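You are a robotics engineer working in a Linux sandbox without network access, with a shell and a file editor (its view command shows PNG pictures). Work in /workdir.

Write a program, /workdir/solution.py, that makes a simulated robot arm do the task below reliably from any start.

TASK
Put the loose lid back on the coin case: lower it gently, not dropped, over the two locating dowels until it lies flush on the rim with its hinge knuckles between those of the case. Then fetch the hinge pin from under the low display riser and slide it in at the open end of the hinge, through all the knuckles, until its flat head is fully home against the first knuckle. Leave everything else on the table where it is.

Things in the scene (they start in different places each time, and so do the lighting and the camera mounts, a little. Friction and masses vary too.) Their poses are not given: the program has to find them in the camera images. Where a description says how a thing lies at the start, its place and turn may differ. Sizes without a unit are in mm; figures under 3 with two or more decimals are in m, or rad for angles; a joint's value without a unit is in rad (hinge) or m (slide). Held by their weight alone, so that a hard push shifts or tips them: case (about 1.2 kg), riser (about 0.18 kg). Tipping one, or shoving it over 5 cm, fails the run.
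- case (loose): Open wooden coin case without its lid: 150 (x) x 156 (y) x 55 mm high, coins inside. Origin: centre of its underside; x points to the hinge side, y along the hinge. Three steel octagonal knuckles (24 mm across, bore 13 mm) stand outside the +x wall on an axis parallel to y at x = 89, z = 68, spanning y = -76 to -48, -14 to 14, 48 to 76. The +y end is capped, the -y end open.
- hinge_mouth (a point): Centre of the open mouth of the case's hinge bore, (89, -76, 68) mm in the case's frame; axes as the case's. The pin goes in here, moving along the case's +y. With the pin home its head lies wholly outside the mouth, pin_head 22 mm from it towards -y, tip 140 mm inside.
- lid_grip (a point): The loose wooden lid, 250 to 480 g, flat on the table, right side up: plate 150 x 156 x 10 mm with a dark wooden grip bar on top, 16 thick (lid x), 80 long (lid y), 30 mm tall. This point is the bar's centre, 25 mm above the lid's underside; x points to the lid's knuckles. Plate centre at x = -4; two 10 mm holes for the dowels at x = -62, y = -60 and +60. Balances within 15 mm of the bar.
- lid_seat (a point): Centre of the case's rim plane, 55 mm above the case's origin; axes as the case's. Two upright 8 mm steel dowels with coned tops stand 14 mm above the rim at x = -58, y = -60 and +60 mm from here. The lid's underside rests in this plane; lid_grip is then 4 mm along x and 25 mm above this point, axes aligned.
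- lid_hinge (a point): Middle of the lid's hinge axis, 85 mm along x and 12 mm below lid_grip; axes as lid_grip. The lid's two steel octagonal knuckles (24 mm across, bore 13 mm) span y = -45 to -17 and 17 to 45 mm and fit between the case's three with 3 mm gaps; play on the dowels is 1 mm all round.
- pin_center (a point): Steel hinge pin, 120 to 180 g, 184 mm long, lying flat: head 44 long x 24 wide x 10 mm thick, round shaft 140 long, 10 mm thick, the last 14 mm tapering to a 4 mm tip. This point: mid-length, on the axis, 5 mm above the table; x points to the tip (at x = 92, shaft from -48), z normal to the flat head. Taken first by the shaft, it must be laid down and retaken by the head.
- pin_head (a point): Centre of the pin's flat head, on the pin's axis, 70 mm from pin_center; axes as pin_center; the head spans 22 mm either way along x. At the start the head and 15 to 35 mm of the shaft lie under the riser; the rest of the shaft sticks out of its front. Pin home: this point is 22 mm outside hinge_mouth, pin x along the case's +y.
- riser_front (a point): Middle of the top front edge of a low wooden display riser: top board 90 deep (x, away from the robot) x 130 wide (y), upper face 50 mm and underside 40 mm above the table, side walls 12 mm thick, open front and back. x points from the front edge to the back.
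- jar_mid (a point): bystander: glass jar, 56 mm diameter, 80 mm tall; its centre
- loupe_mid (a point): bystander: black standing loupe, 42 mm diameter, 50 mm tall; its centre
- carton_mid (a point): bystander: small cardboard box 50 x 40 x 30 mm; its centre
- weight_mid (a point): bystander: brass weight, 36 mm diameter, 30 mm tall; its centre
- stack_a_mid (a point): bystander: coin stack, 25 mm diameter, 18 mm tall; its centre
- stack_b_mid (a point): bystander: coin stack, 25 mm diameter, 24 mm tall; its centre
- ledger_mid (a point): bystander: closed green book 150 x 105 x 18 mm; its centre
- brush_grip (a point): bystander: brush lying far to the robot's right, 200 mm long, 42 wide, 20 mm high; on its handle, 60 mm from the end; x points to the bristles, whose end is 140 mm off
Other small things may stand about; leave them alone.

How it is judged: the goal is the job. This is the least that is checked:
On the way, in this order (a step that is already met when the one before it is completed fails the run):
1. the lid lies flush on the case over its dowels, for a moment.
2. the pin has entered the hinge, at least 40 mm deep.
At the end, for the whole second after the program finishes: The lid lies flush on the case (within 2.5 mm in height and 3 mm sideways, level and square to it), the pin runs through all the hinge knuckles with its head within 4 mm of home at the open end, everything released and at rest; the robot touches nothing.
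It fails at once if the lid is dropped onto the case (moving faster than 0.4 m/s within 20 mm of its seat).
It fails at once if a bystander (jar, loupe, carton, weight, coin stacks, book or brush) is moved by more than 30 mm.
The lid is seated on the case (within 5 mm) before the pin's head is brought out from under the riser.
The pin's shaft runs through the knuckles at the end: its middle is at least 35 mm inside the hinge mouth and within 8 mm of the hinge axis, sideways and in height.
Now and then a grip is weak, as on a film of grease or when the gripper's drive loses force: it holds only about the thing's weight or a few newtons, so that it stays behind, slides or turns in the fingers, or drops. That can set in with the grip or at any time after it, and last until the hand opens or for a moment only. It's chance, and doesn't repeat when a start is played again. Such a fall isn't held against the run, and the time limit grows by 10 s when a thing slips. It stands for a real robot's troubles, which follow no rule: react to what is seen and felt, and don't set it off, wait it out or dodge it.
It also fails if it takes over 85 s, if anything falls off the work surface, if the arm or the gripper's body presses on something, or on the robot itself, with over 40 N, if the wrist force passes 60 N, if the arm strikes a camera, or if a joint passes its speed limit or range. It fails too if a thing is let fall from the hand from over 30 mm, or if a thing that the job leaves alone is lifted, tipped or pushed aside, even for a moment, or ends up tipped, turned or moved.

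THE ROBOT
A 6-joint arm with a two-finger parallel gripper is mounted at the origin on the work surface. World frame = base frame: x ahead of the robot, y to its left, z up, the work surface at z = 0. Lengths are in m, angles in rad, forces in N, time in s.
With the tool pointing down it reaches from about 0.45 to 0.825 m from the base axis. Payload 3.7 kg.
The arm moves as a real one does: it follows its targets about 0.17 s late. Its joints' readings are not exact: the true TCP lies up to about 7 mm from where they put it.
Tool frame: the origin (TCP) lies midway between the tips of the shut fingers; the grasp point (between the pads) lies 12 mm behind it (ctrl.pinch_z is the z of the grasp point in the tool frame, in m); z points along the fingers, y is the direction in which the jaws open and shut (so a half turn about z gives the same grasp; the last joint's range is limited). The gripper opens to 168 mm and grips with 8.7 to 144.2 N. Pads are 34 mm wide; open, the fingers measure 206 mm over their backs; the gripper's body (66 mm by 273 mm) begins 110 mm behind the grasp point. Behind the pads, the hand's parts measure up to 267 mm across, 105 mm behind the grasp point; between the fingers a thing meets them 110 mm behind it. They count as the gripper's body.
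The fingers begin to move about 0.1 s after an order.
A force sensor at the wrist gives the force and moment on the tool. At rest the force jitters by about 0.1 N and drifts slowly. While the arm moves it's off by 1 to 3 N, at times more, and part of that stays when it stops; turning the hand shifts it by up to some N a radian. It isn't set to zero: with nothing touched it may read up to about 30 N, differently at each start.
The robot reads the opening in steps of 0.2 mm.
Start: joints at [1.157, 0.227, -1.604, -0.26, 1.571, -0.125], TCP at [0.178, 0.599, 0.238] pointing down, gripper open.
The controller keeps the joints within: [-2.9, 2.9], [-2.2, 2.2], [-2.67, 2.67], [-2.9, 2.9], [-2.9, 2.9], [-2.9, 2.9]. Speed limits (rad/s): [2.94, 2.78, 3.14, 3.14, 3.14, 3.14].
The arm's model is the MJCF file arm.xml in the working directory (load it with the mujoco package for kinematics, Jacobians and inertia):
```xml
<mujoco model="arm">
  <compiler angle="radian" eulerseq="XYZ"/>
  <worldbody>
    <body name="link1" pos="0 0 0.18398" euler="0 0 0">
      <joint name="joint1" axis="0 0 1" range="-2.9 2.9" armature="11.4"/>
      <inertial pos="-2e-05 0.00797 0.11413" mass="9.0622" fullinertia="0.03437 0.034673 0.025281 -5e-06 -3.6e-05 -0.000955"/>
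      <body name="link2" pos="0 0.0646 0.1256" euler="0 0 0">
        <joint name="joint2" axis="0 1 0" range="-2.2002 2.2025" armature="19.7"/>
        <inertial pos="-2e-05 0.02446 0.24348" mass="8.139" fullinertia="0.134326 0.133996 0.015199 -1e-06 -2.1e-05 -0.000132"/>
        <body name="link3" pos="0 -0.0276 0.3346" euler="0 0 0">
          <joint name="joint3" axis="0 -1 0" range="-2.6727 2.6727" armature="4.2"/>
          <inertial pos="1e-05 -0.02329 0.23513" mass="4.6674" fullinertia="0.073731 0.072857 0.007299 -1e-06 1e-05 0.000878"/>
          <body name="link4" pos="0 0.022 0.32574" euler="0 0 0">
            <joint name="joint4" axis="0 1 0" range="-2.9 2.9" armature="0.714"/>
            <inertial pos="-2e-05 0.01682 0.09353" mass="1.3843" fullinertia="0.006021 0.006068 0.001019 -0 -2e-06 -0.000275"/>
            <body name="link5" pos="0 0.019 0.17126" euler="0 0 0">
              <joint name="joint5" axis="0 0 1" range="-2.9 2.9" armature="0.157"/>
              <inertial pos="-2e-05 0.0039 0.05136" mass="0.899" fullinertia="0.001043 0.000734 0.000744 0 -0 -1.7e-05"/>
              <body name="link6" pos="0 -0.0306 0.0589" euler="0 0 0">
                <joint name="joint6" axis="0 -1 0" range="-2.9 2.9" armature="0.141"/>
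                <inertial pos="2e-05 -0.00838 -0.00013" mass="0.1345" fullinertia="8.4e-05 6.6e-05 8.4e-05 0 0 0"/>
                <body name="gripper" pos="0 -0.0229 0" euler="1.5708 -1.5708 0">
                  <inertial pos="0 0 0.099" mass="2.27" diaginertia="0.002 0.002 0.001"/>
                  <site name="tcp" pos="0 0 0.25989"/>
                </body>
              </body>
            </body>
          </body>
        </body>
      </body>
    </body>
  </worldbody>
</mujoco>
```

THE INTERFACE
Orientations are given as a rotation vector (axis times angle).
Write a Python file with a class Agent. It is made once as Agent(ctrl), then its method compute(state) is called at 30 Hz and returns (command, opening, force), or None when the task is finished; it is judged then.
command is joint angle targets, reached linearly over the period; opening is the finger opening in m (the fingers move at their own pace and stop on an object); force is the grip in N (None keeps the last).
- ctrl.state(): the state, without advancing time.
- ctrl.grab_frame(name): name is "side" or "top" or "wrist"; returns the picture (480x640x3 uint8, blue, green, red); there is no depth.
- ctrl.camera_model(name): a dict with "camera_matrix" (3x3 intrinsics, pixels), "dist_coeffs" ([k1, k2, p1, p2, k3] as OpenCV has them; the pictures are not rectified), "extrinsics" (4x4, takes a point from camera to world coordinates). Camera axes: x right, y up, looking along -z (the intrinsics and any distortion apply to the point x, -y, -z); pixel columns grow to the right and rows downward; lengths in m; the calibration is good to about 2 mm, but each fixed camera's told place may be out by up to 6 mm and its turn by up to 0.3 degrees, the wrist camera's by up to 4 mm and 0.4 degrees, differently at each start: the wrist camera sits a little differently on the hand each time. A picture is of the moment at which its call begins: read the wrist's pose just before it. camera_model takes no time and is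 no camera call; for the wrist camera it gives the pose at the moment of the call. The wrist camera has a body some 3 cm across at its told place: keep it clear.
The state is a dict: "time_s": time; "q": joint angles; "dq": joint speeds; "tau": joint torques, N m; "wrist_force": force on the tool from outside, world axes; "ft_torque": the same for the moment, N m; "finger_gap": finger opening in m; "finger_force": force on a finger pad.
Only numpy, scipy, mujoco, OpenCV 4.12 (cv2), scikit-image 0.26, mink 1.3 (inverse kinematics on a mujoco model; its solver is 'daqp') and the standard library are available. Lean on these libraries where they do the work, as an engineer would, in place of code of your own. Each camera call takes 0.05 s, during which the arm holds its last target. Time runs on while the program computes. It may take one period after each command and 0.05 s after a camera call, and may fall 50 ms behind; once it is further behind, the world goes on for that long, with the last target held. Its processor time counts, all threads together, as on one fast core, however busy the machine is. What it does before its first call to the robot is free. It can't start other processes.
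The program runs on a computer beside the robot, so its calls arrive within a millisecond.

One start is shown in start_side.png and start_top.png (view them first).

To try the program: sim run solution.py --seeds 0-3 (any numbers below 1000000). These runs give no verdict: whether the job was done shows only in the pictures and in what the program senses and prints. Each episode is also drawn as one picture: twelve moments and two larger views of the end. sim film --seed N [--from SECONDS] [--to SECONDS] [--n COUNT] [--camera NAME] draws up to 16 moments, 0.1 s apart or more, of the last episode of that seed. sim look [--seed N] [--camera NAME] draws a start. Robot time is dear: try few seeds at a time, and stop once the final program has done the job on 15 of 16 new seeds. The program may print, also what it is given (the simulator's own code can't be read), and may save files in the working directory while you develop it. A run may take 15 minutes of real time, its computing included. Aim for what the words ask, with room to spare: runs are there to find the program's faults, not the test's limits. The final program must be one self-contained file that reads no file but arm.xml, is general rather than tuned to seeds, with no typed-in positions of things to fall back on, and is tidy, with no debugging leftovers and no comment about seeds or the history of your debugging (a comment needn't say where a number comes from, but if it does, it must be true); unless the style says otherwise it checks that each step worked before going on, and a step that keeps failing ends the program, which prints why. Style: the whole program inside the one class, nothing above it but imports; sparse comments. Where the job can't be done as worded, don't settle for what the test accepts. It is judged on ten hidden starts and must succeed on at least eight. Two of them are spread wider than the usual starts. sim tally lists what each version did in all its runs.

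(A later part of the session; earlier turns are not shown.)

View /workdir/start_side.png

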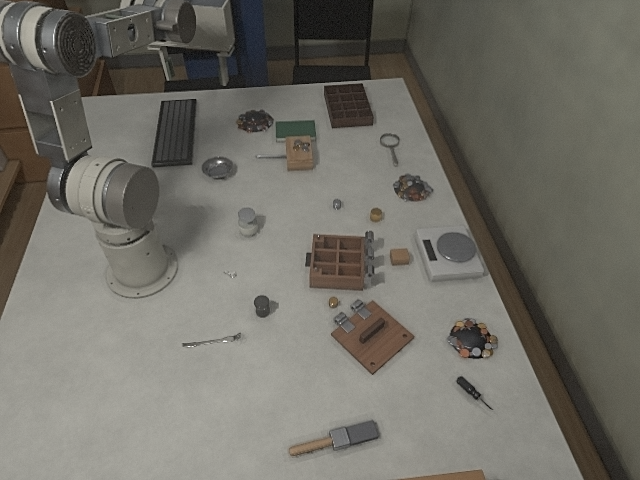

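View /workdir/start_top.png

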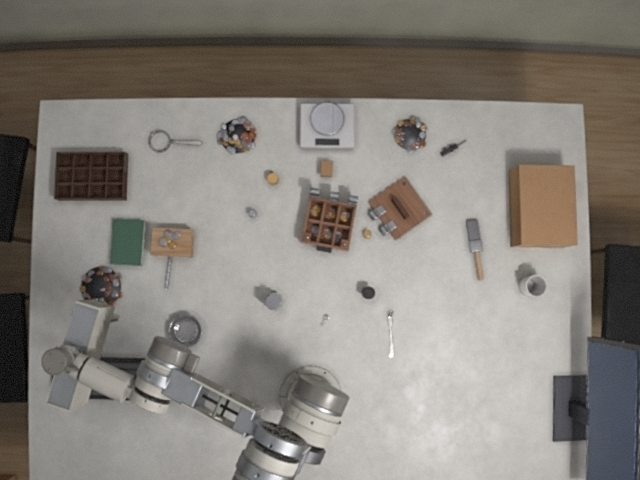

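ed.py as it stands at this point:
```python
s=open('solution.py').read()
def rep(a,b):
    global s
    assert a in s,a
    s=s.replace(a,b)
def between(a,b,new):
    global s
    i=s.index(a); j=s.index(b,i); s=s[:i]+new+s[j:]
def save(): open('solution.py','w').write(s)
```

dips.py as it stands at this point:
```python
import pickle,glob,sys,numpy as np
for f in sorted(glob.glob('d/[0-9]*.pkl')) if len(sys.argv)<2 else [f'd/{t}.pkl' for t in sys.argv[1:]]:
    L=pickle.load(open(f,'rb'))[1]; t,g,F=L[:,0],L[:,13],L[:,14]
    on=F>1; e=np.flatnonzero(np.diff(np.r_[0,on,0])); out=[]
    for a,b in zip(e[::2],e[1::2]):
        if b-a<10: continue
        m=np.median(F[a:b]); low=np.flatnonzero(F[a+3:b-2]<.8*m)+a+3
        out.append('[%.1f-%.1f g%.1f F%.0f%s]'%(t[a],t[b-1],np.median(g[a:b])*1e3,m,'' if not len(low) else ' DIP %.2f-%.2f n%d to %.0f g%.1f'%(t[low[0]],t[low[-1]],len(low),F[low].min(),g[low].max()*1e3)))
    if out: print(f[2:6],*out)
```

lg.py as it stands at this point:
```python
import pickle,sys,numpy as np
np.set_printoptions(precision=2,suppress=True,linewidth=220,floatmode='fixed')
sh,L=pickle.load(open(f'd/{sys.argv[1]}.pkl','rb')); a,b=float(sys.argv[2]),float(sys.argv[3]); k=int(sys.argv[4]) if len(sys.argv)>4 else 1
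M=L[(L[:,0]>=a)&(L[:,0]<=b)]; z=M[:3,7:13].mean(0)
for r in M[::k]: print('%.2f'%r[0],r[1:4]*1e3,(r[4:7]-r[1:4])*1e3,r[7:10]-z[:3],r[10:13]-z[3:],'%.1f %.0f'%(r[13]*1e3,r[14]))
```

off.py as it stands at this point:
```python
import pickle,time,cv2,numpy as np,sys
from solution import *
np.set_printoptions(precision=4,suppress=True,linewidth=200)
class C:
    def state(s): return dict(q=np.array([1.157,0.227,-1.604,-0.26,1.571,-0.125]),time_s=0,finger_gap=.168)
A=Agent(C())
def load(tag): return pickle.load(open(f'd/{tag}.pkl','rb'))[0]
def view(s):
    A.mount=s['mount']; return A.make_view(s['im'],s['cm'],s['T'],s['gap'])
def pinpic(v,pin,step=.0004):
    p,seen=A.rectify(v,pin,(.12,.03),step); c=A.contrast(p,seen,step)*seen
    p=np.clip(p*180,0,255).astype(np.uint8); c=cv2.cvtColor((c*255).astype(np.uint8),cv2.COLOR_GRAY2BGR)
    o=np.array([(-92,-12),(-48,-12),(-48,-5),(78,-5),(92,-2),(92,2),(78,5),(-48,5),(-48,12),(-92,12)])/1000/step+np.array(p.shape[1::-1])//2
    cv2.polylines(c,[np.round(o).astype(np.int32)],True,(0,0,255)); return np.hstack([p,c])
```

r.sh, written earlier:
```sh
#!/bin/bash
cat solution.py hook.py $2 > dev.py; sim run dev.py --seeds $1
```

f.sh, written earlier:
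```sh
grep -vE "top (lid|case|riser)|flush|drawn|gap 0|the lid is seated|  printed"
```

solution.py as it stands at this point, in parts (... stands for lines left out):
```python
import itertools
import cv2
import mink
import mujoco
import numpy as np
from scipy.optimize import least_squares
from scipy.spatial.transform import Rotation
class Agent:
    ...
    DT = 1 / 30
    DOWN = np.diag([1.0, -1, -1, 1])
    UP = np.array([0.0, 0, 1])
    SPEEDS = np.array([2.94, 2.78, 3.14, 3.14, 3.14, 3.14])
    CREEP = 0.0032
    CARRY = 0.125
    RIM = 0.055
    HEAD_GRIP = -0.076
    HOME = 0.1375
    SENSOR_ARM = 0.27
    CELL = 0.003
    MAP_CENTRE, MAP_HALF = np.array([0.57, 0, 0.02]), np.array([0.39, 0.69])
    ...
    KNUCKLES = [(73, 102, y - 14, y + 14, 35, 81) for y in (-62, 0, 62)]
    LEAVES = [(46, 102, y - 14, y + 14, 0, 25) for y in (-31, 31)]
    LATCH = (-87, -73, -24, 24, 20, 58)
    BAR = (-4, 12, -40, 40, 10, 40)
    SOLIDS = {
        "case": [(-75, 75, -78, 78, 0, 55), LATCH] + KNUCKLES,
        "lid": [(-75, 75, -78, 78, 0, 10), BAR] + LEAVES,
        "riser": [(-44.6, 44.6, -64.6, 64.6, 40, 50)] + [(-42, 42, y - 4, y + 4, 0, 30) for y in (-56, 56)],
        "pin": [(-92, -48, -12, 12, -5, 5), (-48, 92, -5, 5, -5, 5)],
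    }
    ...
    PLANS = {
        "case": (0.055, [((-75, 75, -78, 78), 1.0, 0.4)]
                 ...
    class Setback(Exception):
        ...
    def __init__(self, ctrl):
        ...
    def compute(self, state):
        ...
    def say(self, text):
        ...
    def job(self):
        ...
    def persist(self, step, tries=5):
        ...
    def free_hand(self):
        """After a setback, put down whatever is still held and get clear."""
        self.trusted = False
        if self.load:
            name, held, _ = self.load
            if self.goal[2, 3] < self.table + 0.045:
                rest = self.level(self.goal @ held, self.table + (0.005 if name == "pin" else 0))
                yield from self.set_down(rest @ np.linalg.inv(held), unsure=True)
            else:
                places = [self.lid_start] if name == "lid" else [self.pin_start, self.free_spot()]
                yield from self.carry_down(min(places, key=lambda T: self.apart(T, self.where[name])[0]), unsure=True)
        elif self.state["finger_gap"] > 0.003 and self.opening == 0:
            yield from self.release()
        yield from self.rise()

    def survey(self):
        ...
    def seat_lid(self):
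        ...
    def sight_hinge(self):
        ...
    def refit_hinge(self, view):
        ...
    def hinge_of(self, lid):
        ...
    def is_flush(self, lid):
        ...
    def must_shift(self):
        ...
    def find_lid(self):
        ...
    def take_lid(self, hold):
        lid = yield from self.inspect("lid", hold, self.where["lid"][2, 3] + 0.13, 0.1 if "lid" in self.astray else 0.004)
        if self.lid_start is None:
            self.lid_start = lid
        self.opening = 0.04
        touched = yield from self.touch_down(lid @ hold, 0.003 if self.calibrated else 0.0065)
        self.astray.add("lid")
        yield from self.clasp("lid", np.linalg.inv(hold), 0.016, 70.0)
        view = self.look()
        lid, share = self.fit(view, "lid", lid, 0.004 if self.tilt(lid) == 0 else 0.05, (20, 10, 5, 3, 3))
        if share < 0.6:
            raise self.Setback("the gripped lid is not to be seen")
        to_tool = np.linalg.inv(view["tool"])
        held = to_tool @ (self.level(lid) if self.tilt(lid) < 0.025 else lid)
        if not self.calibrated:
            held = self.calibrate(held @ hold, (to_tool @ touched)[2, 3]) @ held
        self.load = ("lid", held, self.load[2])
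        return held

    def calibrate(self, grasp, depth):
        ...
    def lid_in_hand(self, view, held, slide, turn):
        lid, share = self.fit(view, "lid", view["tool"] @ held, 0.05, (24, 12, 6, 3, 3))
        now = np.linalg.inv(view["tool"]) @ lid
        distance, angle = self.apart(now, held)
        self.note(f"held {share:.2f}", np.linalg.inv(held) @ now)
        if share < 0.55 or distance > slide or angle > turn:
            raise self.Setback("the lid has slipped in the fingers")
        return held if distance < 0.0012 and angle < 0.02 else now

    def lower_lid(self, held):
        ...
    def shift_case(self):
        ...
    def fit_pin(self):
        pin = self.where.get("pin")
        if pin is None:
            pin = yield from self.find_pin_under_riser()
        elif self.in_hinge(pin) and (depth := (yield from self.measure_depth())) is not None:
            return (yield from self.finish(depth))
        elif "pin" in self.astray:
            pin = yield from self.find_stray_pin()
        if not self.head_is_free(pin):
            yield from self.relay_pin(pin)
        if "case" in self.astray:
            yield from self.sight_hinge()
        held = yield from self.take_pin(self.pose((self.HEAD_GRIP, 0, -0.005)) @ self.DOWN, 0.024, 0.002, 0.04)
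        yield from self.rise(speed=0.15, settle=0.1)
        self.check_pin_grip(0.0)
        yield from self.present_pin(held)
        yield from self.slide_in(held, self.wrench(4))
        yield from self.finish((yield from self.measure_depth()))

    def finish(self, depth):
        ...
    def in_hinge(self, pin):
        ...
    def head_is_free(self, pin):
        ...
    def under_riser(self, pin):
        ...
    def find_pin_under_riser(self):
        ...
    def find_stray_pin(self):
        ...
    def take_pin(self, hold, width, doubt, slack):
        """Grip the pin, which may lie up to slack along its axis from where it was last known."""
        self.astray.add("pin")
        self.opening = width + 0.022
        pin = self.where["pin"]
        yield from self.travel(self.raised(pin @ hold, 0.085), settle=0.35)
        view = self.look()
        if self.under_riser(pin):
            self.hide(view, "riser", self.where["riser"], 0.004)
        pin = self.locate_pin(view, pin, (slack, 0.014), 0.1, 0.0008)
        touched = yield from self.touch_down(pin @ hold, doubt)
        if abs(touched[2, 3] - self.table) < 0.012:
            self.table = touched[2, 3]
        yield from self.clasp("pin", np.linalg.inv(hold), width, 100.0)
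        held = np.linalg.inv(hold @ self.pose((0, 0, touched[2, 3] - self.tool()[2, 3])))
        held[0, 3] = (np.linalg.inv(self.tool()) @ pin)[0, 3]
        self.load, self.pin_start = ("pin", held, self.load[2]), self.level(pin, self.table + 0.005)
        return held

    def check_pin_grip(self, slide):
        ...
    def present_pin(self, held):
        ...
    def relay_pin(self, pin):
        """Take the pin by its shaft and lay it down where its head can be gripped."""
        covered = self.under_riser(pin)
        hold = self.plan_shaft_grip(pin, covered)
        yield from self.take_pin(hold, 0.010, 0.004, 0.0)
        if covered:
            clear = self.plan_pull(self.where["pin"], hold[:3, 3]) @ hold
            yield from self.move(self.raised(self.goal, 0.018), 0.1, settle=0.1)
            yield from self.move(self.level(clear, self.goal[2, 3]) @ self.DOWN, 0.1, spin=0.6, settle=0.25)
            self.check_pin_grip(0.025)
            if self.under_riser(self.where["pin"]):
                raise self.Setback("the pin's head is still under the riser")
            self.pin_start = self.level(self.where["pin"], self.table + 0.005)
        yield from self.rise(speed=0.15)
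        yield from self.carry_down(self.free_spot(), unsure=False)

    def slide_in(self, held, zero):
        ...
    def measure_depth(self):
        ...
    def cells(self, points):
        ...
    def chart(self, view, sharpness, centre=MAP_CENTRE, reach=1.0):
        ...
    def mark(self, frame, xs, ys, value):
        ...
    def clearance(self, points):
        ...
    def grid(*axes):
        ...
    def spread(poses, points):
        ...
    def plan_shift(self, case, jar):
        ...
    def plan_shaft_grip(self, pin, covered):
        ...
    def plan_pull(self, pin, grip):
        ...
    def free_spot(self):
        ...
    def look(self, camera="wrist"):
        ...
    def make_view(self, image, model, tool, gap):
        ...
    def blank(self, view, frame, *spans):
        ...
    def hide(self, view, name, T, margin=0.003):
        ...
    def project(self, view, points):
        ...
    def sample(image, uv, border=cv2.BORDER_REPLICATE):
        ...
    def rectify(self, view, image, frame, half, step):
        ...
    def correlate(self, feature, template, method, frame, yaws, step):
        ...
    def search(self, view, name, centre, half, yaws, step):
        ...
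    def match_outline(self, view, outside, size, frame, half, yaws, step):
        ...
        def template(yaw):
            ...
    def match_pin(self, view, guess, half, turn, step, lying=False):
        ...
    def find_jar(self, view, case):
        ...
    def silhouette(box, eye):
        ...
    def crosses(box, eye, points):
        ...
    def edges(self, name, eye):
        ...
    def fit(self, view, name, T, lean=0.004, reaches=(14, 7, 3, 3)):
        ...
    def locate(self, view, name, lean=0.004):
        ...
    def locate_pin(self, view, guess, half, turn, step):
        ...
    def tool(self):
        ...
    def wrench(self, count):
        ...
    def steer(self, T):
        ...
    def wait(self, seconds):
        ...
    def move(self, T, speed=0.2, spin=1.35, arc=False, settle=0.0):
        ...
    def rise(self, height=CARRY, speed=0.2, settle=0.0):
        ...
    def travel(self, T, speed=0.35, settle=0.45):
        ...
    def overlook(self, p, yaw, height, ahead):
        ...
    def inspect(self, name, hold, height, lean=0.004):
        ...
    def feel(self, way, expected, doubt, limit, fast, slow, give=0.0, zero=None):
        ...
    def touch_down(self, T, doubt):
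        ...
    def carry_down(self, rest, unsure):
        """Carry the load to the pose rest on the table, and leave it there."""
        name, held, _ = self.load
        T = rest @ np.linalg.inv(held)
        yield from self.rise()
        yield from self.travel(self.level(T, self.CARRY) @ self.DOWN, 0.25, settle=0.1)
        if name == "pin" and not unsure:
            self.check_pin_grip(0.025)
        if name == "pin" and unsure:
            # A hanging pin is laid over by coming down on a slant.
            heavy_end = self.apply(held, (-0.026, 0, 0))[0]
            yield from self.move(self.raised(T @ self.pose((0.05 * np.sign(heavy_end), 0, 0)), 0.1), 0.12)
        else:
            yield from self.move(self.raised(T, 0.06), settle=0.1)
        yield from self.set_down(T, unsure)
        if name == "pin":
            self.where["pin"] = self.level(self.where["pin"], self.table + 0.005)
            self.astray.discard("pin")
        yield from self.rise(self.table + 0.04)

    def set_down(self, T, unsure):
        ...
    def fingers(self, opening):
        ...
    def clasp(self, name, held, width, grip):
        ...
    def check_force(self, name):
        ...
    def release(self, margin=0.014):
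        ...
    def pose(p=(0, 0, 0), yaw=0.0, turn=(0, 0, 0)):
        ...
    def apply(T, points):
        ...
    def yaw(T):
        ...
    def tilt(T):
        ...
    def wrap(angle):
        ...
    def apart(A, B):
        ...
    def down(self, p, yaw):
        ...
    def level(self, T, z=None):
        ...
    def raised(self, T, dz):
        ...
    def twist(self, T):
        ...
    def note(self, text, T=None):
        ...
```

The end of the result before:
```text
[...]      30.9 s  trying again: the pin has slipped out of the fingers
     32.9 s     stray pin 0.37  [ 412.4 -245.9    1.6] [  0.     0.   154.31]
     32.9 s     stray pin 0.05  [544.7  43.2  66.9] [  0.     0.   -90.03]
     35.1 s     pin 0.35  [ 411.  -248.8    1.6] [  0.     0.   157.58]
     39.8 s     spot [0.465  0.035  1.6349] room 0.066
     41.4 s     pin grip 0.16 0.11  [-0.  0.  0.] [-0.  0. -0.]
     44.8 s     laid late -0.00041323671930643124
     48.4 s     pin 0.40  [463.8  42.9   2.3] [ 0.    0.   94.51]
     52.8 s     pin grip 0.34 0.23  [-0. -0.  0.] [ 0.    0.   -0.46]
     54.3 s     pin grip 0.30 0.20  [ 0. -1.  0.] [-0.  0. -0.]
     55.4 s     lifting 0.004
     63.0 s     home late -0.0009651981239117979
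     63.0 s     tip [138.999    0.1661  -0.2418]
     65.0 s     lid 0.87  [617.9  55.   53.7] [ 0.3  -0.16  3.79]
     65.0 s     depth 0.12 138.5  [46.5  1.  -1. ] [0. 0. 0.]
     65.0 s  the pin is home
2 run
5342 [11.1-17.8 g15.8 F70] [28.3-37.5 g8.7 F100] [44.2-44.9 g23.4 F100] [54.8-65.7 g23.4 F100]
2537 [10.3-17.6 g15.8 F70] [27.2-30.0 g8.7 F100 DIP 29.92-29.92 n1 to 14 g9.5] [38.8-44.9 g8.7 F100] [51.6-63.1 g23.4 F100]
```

```bash
cd /workdir && cat > e9.py <<'EOF'
from ed import *
between('''            if self.goal[2, 3] < self.table + 0.045:
                rest =''','''        elif self.state["finger_gap"] > 0.003 and''','''            now, start = self.goal @ held, self.lid_start if name == "lid" else self.pin_start
            if self.goal[2, 3] < self.table + 0.045 or np.linalg.norm((now - start)[:2, 3]) < 0.015:
                rest = self.level(now, self.table + (0.005 if name == "pin" else 0))
                yield from self.set_down(rest @ np.linalg.inv(held), unsure=True)
            else:
                places = [start] if name == "lid" else [start, self.free_spot()]
                yield from self.carry_down(min(places, key=lambda T: self.apart(T, now)[0]), unsure=True)
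''')
rep('''        if name == "pin":
            self.where["pin"] = self.level(self.where["pin"], self.table + 0.005)
            self.astray.discard("pin")
        yield from self.rise(self.table + 0.04)''','''        yield from self.rise(self.table + 0.04)''')
rep('''        yield from self.carry_down(self.free_spot(), unsure=False)
''','''        yield from self.carry_down(self.free_spot(), unsure=False)
        self.where["pin"] = self.level(self.where["pin"], self.table + 0.005)
''')
rep('''        elif "pin" in self.astray:
            pin =''','''        else:
            pin =''')
rep('''        self.astray.add("pin")
''','')
rep("tries=5","tries=7")
save()
EOF
python e9.py; grep -n "astray" solution.py; ./r.sh 200-203 | ./f.sh
```

```text
70:        self.astray = set()
157:        if "lid" in self.astray:
178:        self.astray.add("lid")
196:        self.astray.discard("case")
238:        lid = yield from self.inspect("lid", hold, self.where["lid"][2, 3] + 0.13, 0.1 if "lid" in self.astray else 0.004)
243:        self.astray.add("lid")
325:        if "case" in self.astray:
484:            self.astray.add("case")
seed 200: ran (58.98 s, 1.03 s of it while the program computed)
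  peaks (forces smoothed over 0.04 s; joint_speed as a share of its limit): {'wrist_N': 22.2, 'joint_speed': 0.77}
    TAG 7298
      3.4 s     case 0.86  [599.6 -55.9  -8.2] [ 0.19  0.18 -7.76]
      3.4 s     jar score 0.07  [  21.5 -255.    80. ] [ 0.  0. -0.]
      5.3 s     case 1.00  [600.1 -58.8  -7.3] [-0.09  0.12 -7.78]
      6.8 s     lid 0.83  [557.1 316.7  -6.8] [ 0.34  0.03 98.95]
     10.2 s     touch late -0.0031846653135879366
     10.7 s     mount  [ 0.   0.6 -2.4] [0.   0.   0.34]
     11.9 s     held 0.89  [-0.1  0.1  0.1] [ 0.54 -0.81 -0.07]
     13.8 s     held 0.63  [ 0.1 -0.9 -0.8] [0.25 0.63 0.03]
     13.8 s     hover 1.00  [-0.3  0.4  0.9] [ 0.02 -0.    0.03]
     17.6 s     seat late -0.002242862112903053
     19.4 s     lid 0.85  [599.7 -59.7  51.2] [-0.27  0.11 -8.14]
     22.6 s     lid 0.80  [601.6 -56.1  52. ] [ 0.04  0.03 -8.23]
     24.1 s     riser 1.00  [ 533.5 -389.2   -5.3] [  0.13   0.03 -16.77]
     24.1 s     pin 0.18  [ 474.5 -370.1   -0.3] [  0.     0.   153.79]
     25.3 s     pin 0.16  [ 474.2 -370.9   -0.3] [  0.     0.   153.79]
     28.1 s     touch late -0.0018394587782500638
     28.6 s     pull [-0.0876  0.      0.    ] cost 0.000
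     30.4 s     pin grip 0.15 0.10  [-3. -1.  0.] [0. 0. 0.]
     31.2 s     spot [ 0.45   -0.235   1.4271] room 0.063
     32.6 s     pin grip 0.22 0.14  [-0. -1.  0.] [ 0.    0.   -1.15]
     36.0 s     laid late -0.0002865091394169128
     39.7 s     pin 0.13  [ 447.3 -233.1    1.8] [ 0.    0.   81.77]
     42.5 s     touch late -0.00013936904784694892
     44.0 s     pin grip 0.27 0.19  [0. 1. 0.] [ 0.  0. -0.]
     45.4 s     pin grip 0.26 0.20  [-0.  1.  0.] [0.   0.   0.46]
     46.4 s     lifting 1.924
     46.4 s  levelling the pin on the knuckle
     55.3 s     home late -0.0010326222104810323
     55.3 s     tip [139.1465  -0.1152   0.3884]
     57.3 s     lid 0.78  [600.9 -55.9  52.1] [ 0.19  0.04 -8.12]
     57.3 s     depth 0.11 140.5  [48.5 -0.5 -1. ] [ 0.  0. -0.]
     57.3 s  the pin is home
seed 201: ran (78.18 s, 1.53 s of it while the program computed)
  peaks (forces smoothed over 0.04 s; joint_speed as a share of its limit): {'wrist_N': 16.45, 'joint_speed': 0.77}
    TAG 3653
      3.1 s     case 0.86  [432.9 -32.9  -6.5] [-0.19  0.1   1.14]
      3.1 s     jar score 0.14  [ 156.5 -255.    80. ] [ 0.  0. -0.]
      4.8 s     case 1.00  [435.4 -32.2  -6.2] [ 0.14 -0.01  1.09]
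      7.4 s     lid 0.88  [488.3 305.   -6. ] [  -0.18   -0.56 -103.47]
     10.9 s     touch late -0.0027682181767287595
     11.4 s     mount  [ 0.  -0.4 -2. ] [ 0.    0.   -0.29]
     12.6 s     held 0.91  [-0.3 -0.1 -0.8] [-0.03 -1.08  0.02]
     15.1 s     held 0.55  [ 0.2 -0.1  0.6] [-0.68  1.94 -0.13]
     15.1 s  trying again: the lid has slipped in the fingers
     23.1 s     stray lid 0.94 True  [488.9 302.4  -4.6] [  -0.58   -1.32 -103.47]
     23.1 s     stray lid 0.93 True  [488.9 302.4  -4.6] [  -0.52   -1.32 -103.47]
     23.1 s     stray lid 0.94 True  [488.9 302.4  -4.6] [  -0.55   -1.33 -103.46]
     23.1 s     stray lid 0.93 True  [488.9 302.4  -4.6] [  -0.6    -1.36 -103.47]
     25.4 s     case 1.00  [434.7 -32.2  -4.1] [0.1  0.05 1.41]
     28.0 s     lid 0.87  [488.6 303.3  -3.9] [  -0.53   -0.72 -103.47]
     31.1 s     touch late -0.0006126262904507102
     32.8 s     held 0.90  [-0.4 -0.2 -0.8] [-0.   -1.37  0.01]
     35.4 s     held 0.55  [ 0.  -0.1  0.2] [-0.66  1.07 -0.09]
     35.4 s     hover 1.00  [-0.1 -0.   0.2] [-0.01 -0.   -0.01]
     38.7 s     seat late -0.0034119022206956437
     40.5 s     lid 0.85  [435.4 -31.9  51.5] [-0.31 -0.22  1.49]
     41.6 s     lid 0.88  [435.9 -30.5  51.3] [0.02 0.1  1.57]
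     43.6 s     riser 1.00  [ 599.7 -387.3   -4.6] [ -0.03   0.01 -26.04]
     43.6 s     pin 0.24  [ 536.9 -347.2    0.4] [  0.     0.   144.52]
     44.7 s     pin 0.23  [ 537.8 -345.9    0.4] [  0.     0.   144.52]
     47.8 s     touch late -0.000977118488328807
     48.3 s     pull [-0.076  0.     0.   ] cost 0.001
     50.0 s     pin grip 0.21 0.14  [3. 0. 0.] [ 0.  0. -0.]
     50.8 s     spot [ 0.54   -0.22    1.2054] room 0.063
     52.1 s     pin grip 0.23 0.15  [-0. -1.  0.] [ 0.    0.   -1.15]
     55.7 s     laid late -6.71956617364633e-05
     59.3 s     pin 0.28  [ 538.6 -220.3    1.4] [ 0.    0.   69.88]
     62.0 s     touch late -0.00032755357692595966
     63.6 s     pin grip 0.31 0.21  [0. 1. 0.] [0.   0.   0.46]
     64.4 s     pin grip 0.30 0.20  [0. 1. 0.] [0.   0.   0.46]
     65.5 s     lifting 1.769
     65.5 s  levelling the pin on the knuckle
     74.5 s     home late -0.0013110181462506199
     74.5 s     tip [138.9479  -0.0628   0.9571]
     76.5 s     lid 0.82  [435.4 -30.8  50.9] [-0.01  0.02  1.62]
     76.5 s     depth 0.11 139.5  [47.5  0.  -1. ] [ 0.  0. -0.]
     76.5 s  the pin is home
seed 202: ran (57.4 s, 1.05 s of it while the program computed)
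  peaks (forces smoothed over 0.04 s; joint_speed as a share of its limit): {'wrist_N': 19.23, 'joint_speed': 0.77}
    TAG 1907
      3.0 s     case 1.00  [450.7  10.5  -8.3] [-0.02  0.08  3.63]
      3.0 s     jar score 0.07  [  -2.5 -169.5   80. ] [ 0.  0. -0.]
      4.8 s     case 1.00  [455.1   7.6  -6.6] [0.11 0.05 3.69]
      6.4 s     lid 0.90  [ 547.6 -361.9   -6.9] [  -0.36   -0.17 -102.17]
      9.7 s     touch late -0.0031325240342406913
     10.2 s     mount  [ 0.   1.1 -2.7] [0.   0.   0.08]
     11.4 s     held 0.91  [-0.1 -0.2 -0.5] [-0.39 -0.58  0.04]
     13.3 s     held 0.85  [-0.  -0.5 -0.1] [-0.45 -0.45 -0.07]
     13.3 s     hover 1.00  [-0.  -0.   0.6] [-0.01  0.01 -0.1 ]
     16.9 s     seat late -0.0018881115661420547
     18.7 s     lid 0.91  [457.4   8.   52.6] [-0.06 -0.36  3.62]
     19.9 s     lid 0.87  [458.1   9.5  52.8] [ 0.2  -0.03  3.47]
     22.3 s     riser 1.00  [528.2 318.7  -4.2] [ 0.03 -0.01 -1.74]
     22.3 s     pin 0.22  [456.6 319.7   0.8] [  0.     0.   168.83]
     23.5 s     pin 0.23  [456.9 321.3   0.8] [  0.     0.   168.83]
     26.5 s     touch late -0.0010553999771769976
     27.0 s     pull [-0.0784 -0.005   0.    ] cost 0.005
     28.7 s     pin grip 0.19 0.12  [ 0. -0.  0.] [-0.  0. -0.]
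     29.6 s     spot [ 0.675  -0.175   2.0241] room 0.062
     32.0 s     pin grip 0.27 0.17  [-0.  0.  0.] [ 0.  0. -0.]
     36.0 s     laid late 0.0017146397469128827
     39.7 s     pin 0.41  [ 678.7 -180.4    0.1] [  0.     0.   115.98]
     42.2 s     touch late -0.0008244106709796029
     43.8 s     pin grip 0.37 0.25  [0. 0. 0.] [-0.  0. -0.]
     44.9 s     pin grip 0.27 0.19  [0. 0. 0.] [-0.  0. -0.]
     46.0 s     lifting 0.001
     53.7 s     home late -0.0008141035602890756
     53.7 s     tip [139.4629   0.3091  -0.3096]
     55.7 s     lid 0.86  [457.8   9.3  52.7] [ 0.36 -0.13  3.6 ]
     55.7 s     depth 0.10 140.0  [48.   0.5 -1. ] [0. 0. 0.]
     55.7 s  the pin is home
seed 203: ran (55.54 s, 1.12 s of it while the program computed)
  peaks (forces smoothed over 0.04 s; joint_speed as a share of its limit): {'wrist_N': 19.37, 'joint_speed': 0.77}
    TAG 2170
      3.0 s     case 0.86  [593.6  64.2 -10.3] [-0.08  0.05 -6.88]
      3.0 s     jar score 0.24  [ 189.5 -187.5   80. ] [0. 0. 0.]
      4.9 s     case 1.00  [596.   64.5  -9.4] [ 0.1   0.16 -6.83]
      6.9 s     lid 0.93  [509.4 443.3  -8.9] [ -0.05  -0.08 -70.34]
      9.6 s     touch late -0.005145116735323196
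     10.1 s     mount  [ 0.  -1.2 -4.6] [0.   0.   0.02]
     11.3 s     held 0.91  [-0.3 -0.1 -1.1] [-0.24 -0.73 -0.01]
     13.7 s     held 0.71  [-0.2 -0.3 -0.7] [-0.23 -0.1  -0.03]
     13.7 s     hover 1.00  [ 0.1 -0.1  0.4] [-0.    0.   -0.07]
     17.3 s     seat late -0.0019570479176070563
     19.1 s     lid 0.91  [595.4  65.6  51.2] [-0.34 -0.51 -6.84]
     20.2 s     lid 0.90  [597.3  66.8  53.6] [ 0.13 -0.02 -6.84]
     22.1 s     riser 1.00  [ 609.  -236.7   -4.6] [  0.07   0.02 -27.09]
     22.1 s     pin 0.20  [ 551.6 -215.4    0.4] [  0.     0.   152.91]
     23.3 s     pin 0.20  [ 552.  -214.7    0.4] [  0.     0.   152.91]
     26.3 s     touch late -0.0012001670033804715
     26.8 s     pull [-0.0882  0.02    0.    ] cost 0.021
     28.6 s     pin grip 0.23 0.15  [ 1. -0.  0.] [-0.  0.  0.]
     29.4 s     spot [ 0.495  -0.145   1.4514] room 0.062
     30.6 s     pin grip 0.28 0.18  [-1.  0. -0.] [ 0.  0. -0.]
     34.1 s     laid late -0.00018864275767699334
     37.8 s     pin 0.41  [ 495.1 -146.9    1.8] [ 0.    0.   83.16]
     40.5 s     touch late -0.00020674107008220033
     42.0 s     pin grip 0.35 0.24  [0. 0. 0.] [ 0.    0.   -0.46]
     43.3 s     pin grip 0.29 0.20  [-0.  0.  0.] [-0.  0.  0.]
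     44.3 s     lifting 0.013
     51.9 s     home late -0.0013505378316434336
     51.9 s     tip [138.6347   0.2045  -0.1834]
     53.8 s     lid 0.88  [596.8  66.9  53.4] [ 0.04 -0.08 -6.73]
     53.8 s     depth 0.13 138.5  [46.5  1.  -1. ] [0. 0. 0.]
     53.8 s  the pin is home
4 run
```

```bash
cd /workdir && python dips.py 7298 3653 1907 2170; python lg.py 7298 42.6 44.0 1; python - <<'EOF'
from off import *
S=load('7298'); a=[s['im'] for s in S if 39<s['t']<46]; S=load('3653'); a+=[s['im'] for s in S if 15<s['t']<16 or 63<s['t']<65]
cv2.imwrite('m.png',np.vstack([np.hstack(a[:3]),np.hstack(a[3:6])]))
EOF
```

View /workdir/m.png

```text
7298 [10.6-17.7 g15.8 F70] [28.5-36.1 g8.7 F100] [42.9-55.4 g23.2 F100 DIP 43.05-47.15 n22 to 15 g23.9]
3653 [11.3-20.6 g15.8 F70 DIP 17.91-20.57 n81 to 18 g16.0] [31.5-38.8 g15.8 F70] [48.2-55.8 g8.7 F100] [62.5-74.6 g23.2 F100 DIP 62.62-66.22 n21 to 15 g23.9]
1907 [10.1-17.0 g15.8 F70] [26.9-36.6 g8.7 F100 DIP 33.70-36.53 n86 to 1 g23.5] [42.7-53.8 g23.2 F100]
2170 [10.0-17.4 g15.8 F70] [26.7-34.2 g8.7 F100] [40.9-52.0 g23.4 F100]
42.62 [ 436.46 -308.33   -1.75] [-0.03 -0.02 -1.25] [-0.82  0.38  2.14] [ 0.11  0.29 -0.00] 46.1 2
42.65 [ 436.46 -308.33   -1.75] [-0.08  0.05 -1.18] [ 0.19  0.02 -0.93] [-0.05 -0.14  0.00] 45.9 0
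42.68 [ 436.46 -308.33   -1.75] [-0.15  0.11 -1.09] [ 0.63 -0.40 -1.21] [-0.06 -0.14  0.00] 45.9 0
42.72 [ 436.46 -308.33   -1.75] [-0.19  0.16 -0.96] [ 0.63 -0.06 -1.09] [-0.07 -0.15  0.01] 44.2 0
42.75 [ 436.46 -308.33   -1.75] [-0.20  0.16 -0.81] [ 0.68 -0.31 -1.18] [-0.08 -0.15 -0.00] 40.7 0
42.78 [ 436.46 -308.33   -1.75] [-0.18  0.14 -0.65] [ 0.76 -0.60 -1.27] [-0.08 -0.16 -0.01] 36.3 0
42.82 [ 436.46 -308.33   -1.75] [-0.14  0.12 -0.50] [ 1.31 -0.46 -1.13] [-0.10 -0.20 -0.01] 31.7 0
42.85 [ 436.46 -308.33   -1.75] [-0.13  0.11 -0.40] [ 1.06 -0.54 -1.57] [-0.10 -0.20 -0.01] 26.6 0
42.88 [ 436.46 -308.33   -1.75] [-0.16  0.15 -0.37] [ 0.18  0.23 -2.38] [ 0.00 -0.34 -0.14] 23.4 99
42.92 [ 436.46 -308.33   -1.75] [-0.18  0.18 -0.37] [ 0.94 -0.37 -2.48] [-0.11 -0.16 -0.00] 23.4 99
42.95 [ 436.46 -308.33   -1.75] [-0.20  0.20 -0.36] [ 0.68 -0.22 -2.64] [-0.09 -0.16  0.01] 23.4 99
42.98 [ 436.46 -308.33   -1.70] [-0.21  0.20 -0.41] [ 0.71 -0.28 -2.66] [-0.11 -0.14  0.01] 23.4 99
43.02 [ 436.46 -308.33   -1.34] [-0.21  0.21 -0.76] [ 0.81 -0.28 -2.61] [-0.11 -0.15 -0.01] 23.4 99
43.05 [ 436.46 -308.33   -0.43] [-0.17  0.19 -1.62] [ 0.67 -0.07 -0.22] [-0.03 -0.20 -0.02] 23.4 74
43.08 [ 436.46 -308.33    1.20] [-0.17  0.19 -3.22] [ 0.52 -0.16 -2.55] [-0.07 -0.14 -0.00] 23.5 60
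43.12 [ 436.46 -308.33    3.67] [-0.21  0.23 -5.67] [ 0.43 -0.22 -2.74] [-0.12 -0.14 -0.01] 23.5 57
43.15 [ 436.46 -308.33    7.06] [-0.31  0.32 -9.00] [ 0.68  0.22 -2.85] [-0.14 -0.15  0.00] 23.5 56
43.18 [ 436.46 -308.33   11.37] [ -0.49   0.50 -13.12] [ 0.74 -0.27 -3.49] [-0.13 -0.16 -0.01] 23.5 56
43.22 [ 436.46 -308.33   16.59] [ -0.75   0.74 -17.85] [ 0.57 -0.87 -3.27] [-0.13 -0.16 -0.02] 23.5 56
43.25 [ 436.46 -308.33   22.66] [ -1.06   1.04 -22.94] [ 0.71 -0.98 -4.16] [-0.13 -0.16 -0.03] 23.5 56
43.28 [ 436.46 -308.33   29.48] [ -1.40   1.36 -28.13] [ 0.69 -0.60 -4.75] [-0.12 -0.15 -0.01] 23.5 56
43.32 [ 436.46 -308.33   36.93] [ -1.75   1.69 -33.14] [ 0.50 -0.04 -4.11] [-0.11 -0.15  0.00] 23.5 56
43.35 [ 436.46 -308.33   44.88] [ -2.03   1.96 -37.72] [ 0.49 -0.66 -4.35] [-0.07 -0.12 -0.00] 23.5 56
43.38 [ 436.46 -308.33   53.17] [ -2.17   2.10 -41.69] [ 0.72 -0.50 -4.88] [-0.10 -0.15 -0.01] 23.2 100
43.42 [ 436.46 -308.33   61.62] [ -2.17   2.10 -44.85] [-0.52 -1.48 -5.33] [-0.12 -0.13 -0.01] 23.2 100
43.45 [ 436.46 -308.33   70.08] [ -2.05   1.98 -47.13] [-0.21 -0.04 -4.12] [-0.14 -0.14  0.00] 23.2 100
43.48 [ 436.46 -308.33   78.37] [ -1.83   1.77 -48.43] [-0.25 -0.43 -3.52] [-0.14 -0.13 -0.00] 23.2 100
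43.52 [ 436.46 -308.33   86.32] [ -1.54   1.50 -48.73] [-0.12  0.09 -2.98] [-0.14 -0.12 -0.01] 23.2 100
43.55 [ 436.46 -308.33   93.77] [ -1.21   1.18 -48.01] [ 0.70 -0.52 -3.83] [-0.15 -0.14  0.01] 23.2 100
43.58 [ 436.46 -308.33  100.59] [ -0.84   0.83 -46.29] [ 1.29 -0.21 -3.44] [-0.15 -0.15 -0.00] 23.2 100
43.62 [ 436.46 -308.33  106.66] [ -0.47   0.47 -43.66] [-0.20 -1.29 -2.95] [-0.14 -0.13  0.00] 23.2 100
43.65 [ 436.46 -308.33  111.88] [ -0.10   0.13 -40.19] [ 0.56 -0.51 -1.66] [-0.15 -0.14  0.01] 23.2 100
43.68 [ 436.46 -308.33  116.19] [  0.23  -0.19 -36.03] [ 0.30 -1.88 -3.07] [-0.15 -0.14 -0.00] 23.2 100
43.72 [ 436.46 -308.33  119.58] [  0.54  -0.48 -31.31] [ 0.41 -1.20 -3.65] [-0.15 -0.12  0.00] 23.2 100
43.75 [ 436.46 -308.33  122.05] [  0.79  -0.72 -26.25] [ 2.43 -1.10 -2.03] [-0.15 -0.14 -0.00] 23.2 100
43.78 [ 436.46 -308.33  123.68] [  0.99  -0.91 -21.03] [ 0.86 -0.72 -1.95] [-0.13 -0.12 -0.00] 23.2 100
43.82 [ 436.46 -308.33  124.59] [  1.13  -1.05 -15.90] [ 1.14 -0.18 -1.08] [-0.15 -0.12  0.00] 23.2 100
43.85 [ 436.46 -308.33  124.95] [  1.22  -1.13 -11.12] [ 0.47 -0.41 -1.46] [-0.15 -0.12 -0.00] 23.2 100
43.88 [ 436.46 -308.33  125.00] [ 1.25 -1.16 -6.98] [ 0.52  0.46 -1.09] [-0.14 -0.12  0.01] 23.2 100
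43.92 [ 436.46 -308.33  125.00] [ 1.23 -1.15 -3.74] [ 0.77  0.61 -1.08] [-0.13 -0.12  0.01] 23.2 100
43.95 [ 436.46 -308.33  125.00] [ 1.16 -1.08 -1.43] [ 0.49  0.07 -1.51] [-0.12 -0.11 -0.01] 23.2 100
43.98 [ 436.46 -308.33  125.00] [ 1.03 -0.95 -0.05] [ 0.41 -0.04 -1.78] [-0.13 -0.12 -0.00] 23.2 100
```

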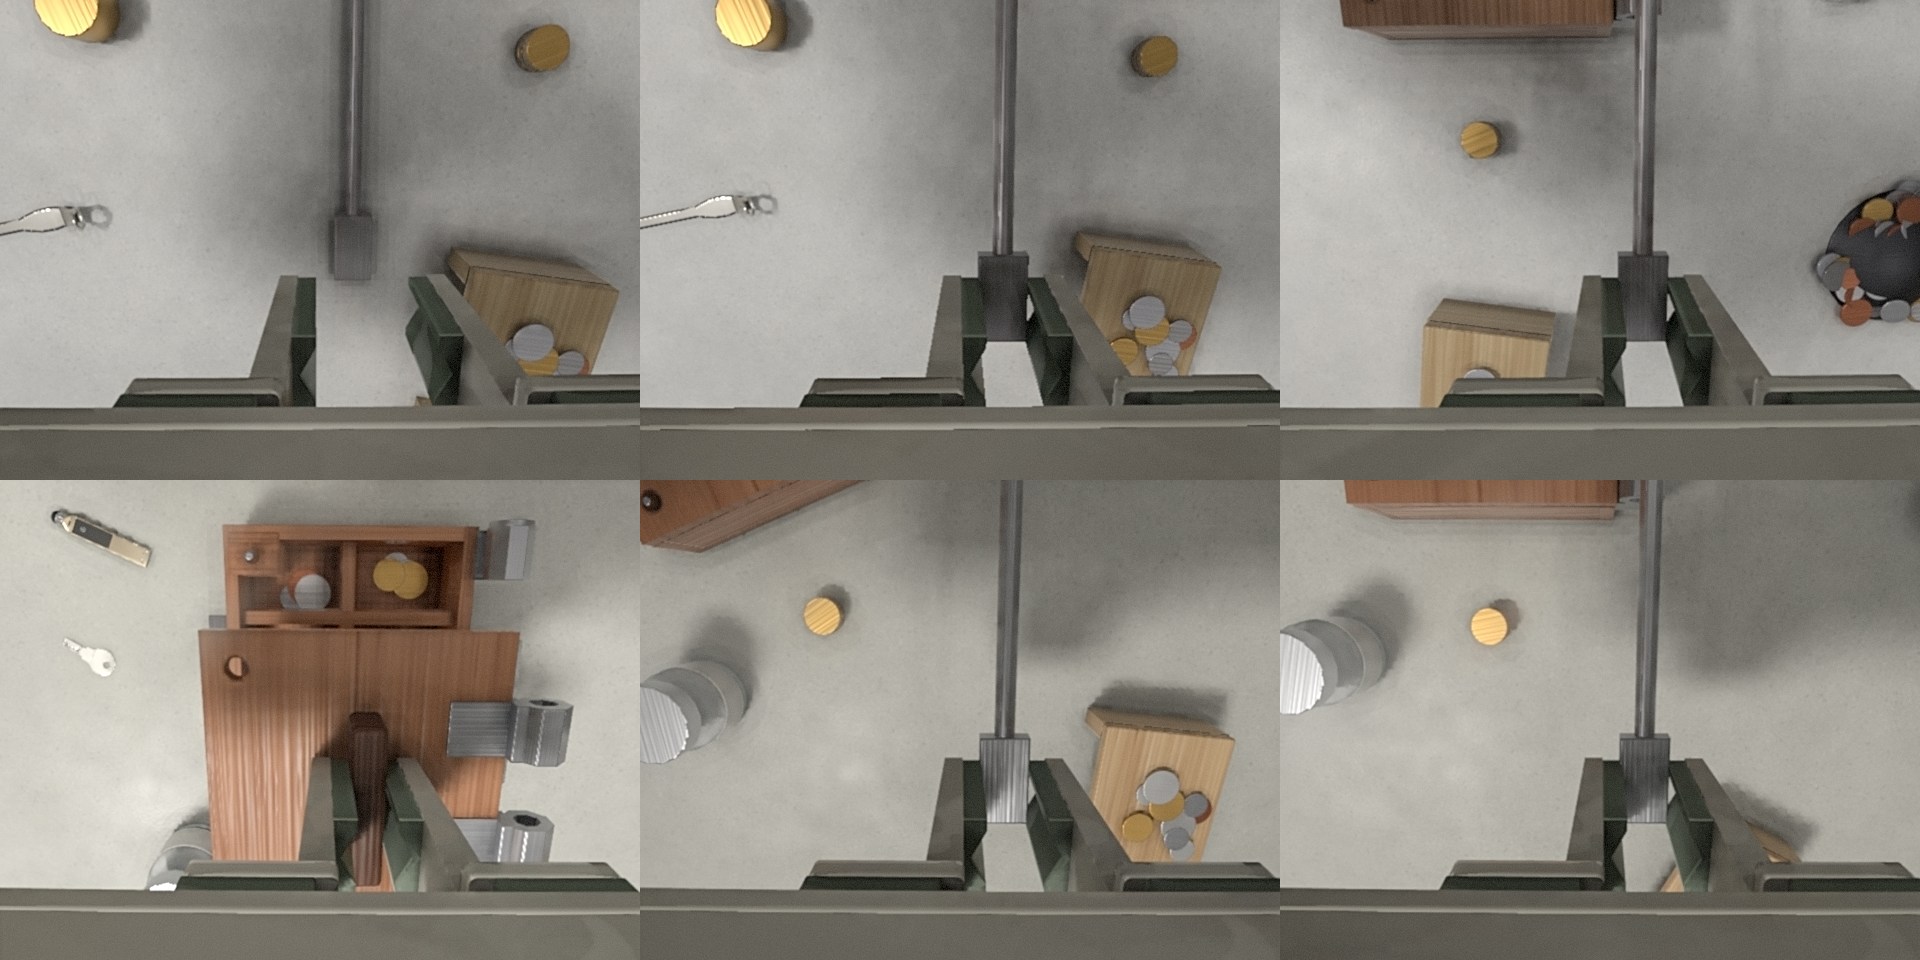

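```bash
cd /workdir && python lg.py 1907 33.4 37.2 4; cat > e10.py <<'EOF'
from ed import *
rep("if share < 0.55 or distance > slide or angle > turn:","if share < 0.38 or distance > slide or angle > turn:")
rep("distance < 0.0012 and angle < 0.02","distance < 0.0016 and angle < 0.045")
rep("0.003 if self.calibrated else 0.0065","0.003 if self.calibrated else 0.0075")
save()
EOF
python e10.py
```

```bash
cd /workdir && python - <<'EOF'
import cv2,glob,os,numpy as np
f=sorted(glob.glob('pics/film_*_20[0-3].png'),key=os.path.getmtime); print(f,cv2.imread(f[0]).shape)
EOF
```

```text
33.40 [ 669.97 -164.23    8.96] [-0.83  0.28  7.38] [ 0.41  0.12 -0.26] [-0.00 -0.00 -0.00] 8.7 100
33.53 [ 670.02 -164.24    5.81] [-0.30  0.07  5.05] [-0.04  0.40  1.00] [-0.00 -0.00  0.00] 8.7 100
33.67 [ 669.95 -164.20    3.90] [ 0.21 -0.13  3.71] [0.19 0.06 0.90] [-0.01 -0.01  0.01] 8.7 100
33.80 [ 669.84 -164.15    2.73] [ 0.41 -0.20  2.58] [-0.57  0.13  1.85] [-0.03 -0.03  0.01] 9.5 14
33.93 [ 669.74 -164.11    2.02] [ 0.36 -0.19  1.69] [-0.06  0.31  1.70] [-0.05 -0.06  0.02] 9.7 13
34.07 [ 669.68 -164.07    1.57] [ 0.26 -0.16  1.10] [-0.19 -0.14  1.80] [-0.06 -0.08  0.01] 9.7 13
34.20 [ 669.65 -164.05    1.14] [ 0.16 -0.13  0.86] [ 0.24 -0.31  2.09] [-0.06 -0.08  0.03] 9.7 13
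34.33 [ 669.63 -164.04    0.71] [ 0.10 -0.12  0.78] [ 0.13 -0.24  1.40] [-0.05 -0.07  0.02] 9.7 13
34.47 [ 669.63 -164.03    0.29] [ 0.04 -0.11  0.70] [ 0.13 -0.02  1.81] [-0.04 -0.07  0.03] 9.7 13
34.60 [ 669.64 -164.02   -0.14] [-0.01 -0.10  0.64] [0.09 0.23 1.88] [-0.04 -0.07  0.02] 9.7 13
34.73 [ 669.66 -164.02   -0.57] [-0.04 -0.10  0.62] [0.17 0.05 1.82] [-0.03 -0.06  0.02] 9.7 13
34.87 [ 669.67 -164.01   -0.99] [-0.06 -0.10  0.60] [0.08 0.04 1.92] [-0.04 -0.04  0.01] 9.7 13
35.00 [ 669.69 -164.01   -1.42] [-0.09 -0.10  0.57] [-0.82  0.15  1.94] [-0.02 -0.04  0.01] 9.7 13
35.13 [ 669.71 -164.01   -1.85] [-0.12 -0.09  0.55] [-0.54 -0.02  2.02] [-0.03 -0.04  0.02] 9.7 13
35.27 [ 669.72 -164.01   -2.27] [-0.05 -0.14  0.65] [-0.97 -0.07  3.97] [-0.05  0.10 -0.00] 9.7 13
35.40 [ 669.72 -164.00   -2.70] [-0.04 -0.15  0.69] [-0.45 -0.28  4.28] [-0.12  0.02  0.01] 9.7 13
35.53 [ 669.73 -163.99   -3.13] [-0.07 -0.15  0.63] [ 0.21 -0.09  4.43] [-0.04 -0.12 -0.01] 9.7 13
35.67 [ 669.74 -163.98   -3.55] [-0.12 -0.13  0.57] [ 0.39 -0.02  4.34] [-0.02 -0.17  0.02] 9.7 13
35.80 [ 669.76 -163.98   -3.98] [-0.16 -0.13  0.53] [0.58 0.05 3.72] [-0.02 -0.19  0.02] 9.7 13
35.93 [ 669.78 -163.98   -4.41] [-0.18 -0.12  0.53] [-0.66 -0.05  7.61] [0.02 0.23 0.01] 9.7 15
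36.07 [ 669.78 -163.98   -3.88] [ 0.06 -0.14  0.01] [-0.54 -0.51  8.75] [-0.10  0.24  0.00] 9.7 13
36.20 [ 669.78 -163.98   -3.88] [0.27 0.26 0.06] [2.78 1.02 5.93] [ 0.29 -0.78 -0.01] 14.9 2
36.33 [ 669.78 -163.98   -3.88] [0.38 0.47 0.10] [2.82 0.83 6.04] [ 0.27 -0.73 -0.02] 23.0 2
36.47 [ 669.78 -163.98   -3.72] [ 0.38  0.48 -0.06] [2.32 1.20 5.88] [ 0.31 -0.67 -0.02] 23.5 2
36.60 [ 669.78 -163.98    7.48] [  0.29   0.46 -11.28] [3.95 0.40 7.06] [ 0.16 -1.04 -0.01] 23.5 2
36.73 [ 669.78 -163.98   28.36] [ -2.17   0.68 -29.16] [-0.58  0.53  0.05] [-0.04 -0.04  0.01] 23.7 0
36.87 [ 669.78 -163.98   35.12] [ -1.29   0.36 -17.01] [0.06 0.25 1.81] [-0.05 -0.00  0.01] 23.7 0
37.00 [ 669.84 -164.09   35.19] [ 2.45 -0.93  1.67] [-0.18 -0.23  5.20] [-0.08 -0.09 -0.00] 23.7 0
37.13 [ 670.23 -164.78   35.60] [0.56 0.31 1.30] [-0.35 -0.28  2.85] [-0.06 -0.02  0.01] 38.0 0
```

```text
['pics/film_38_200.png', 'pics/film_38_201.png', 'pics/film_38_202.png', 'pics/film_38_203.png'] (1125, 1200, 3)
```

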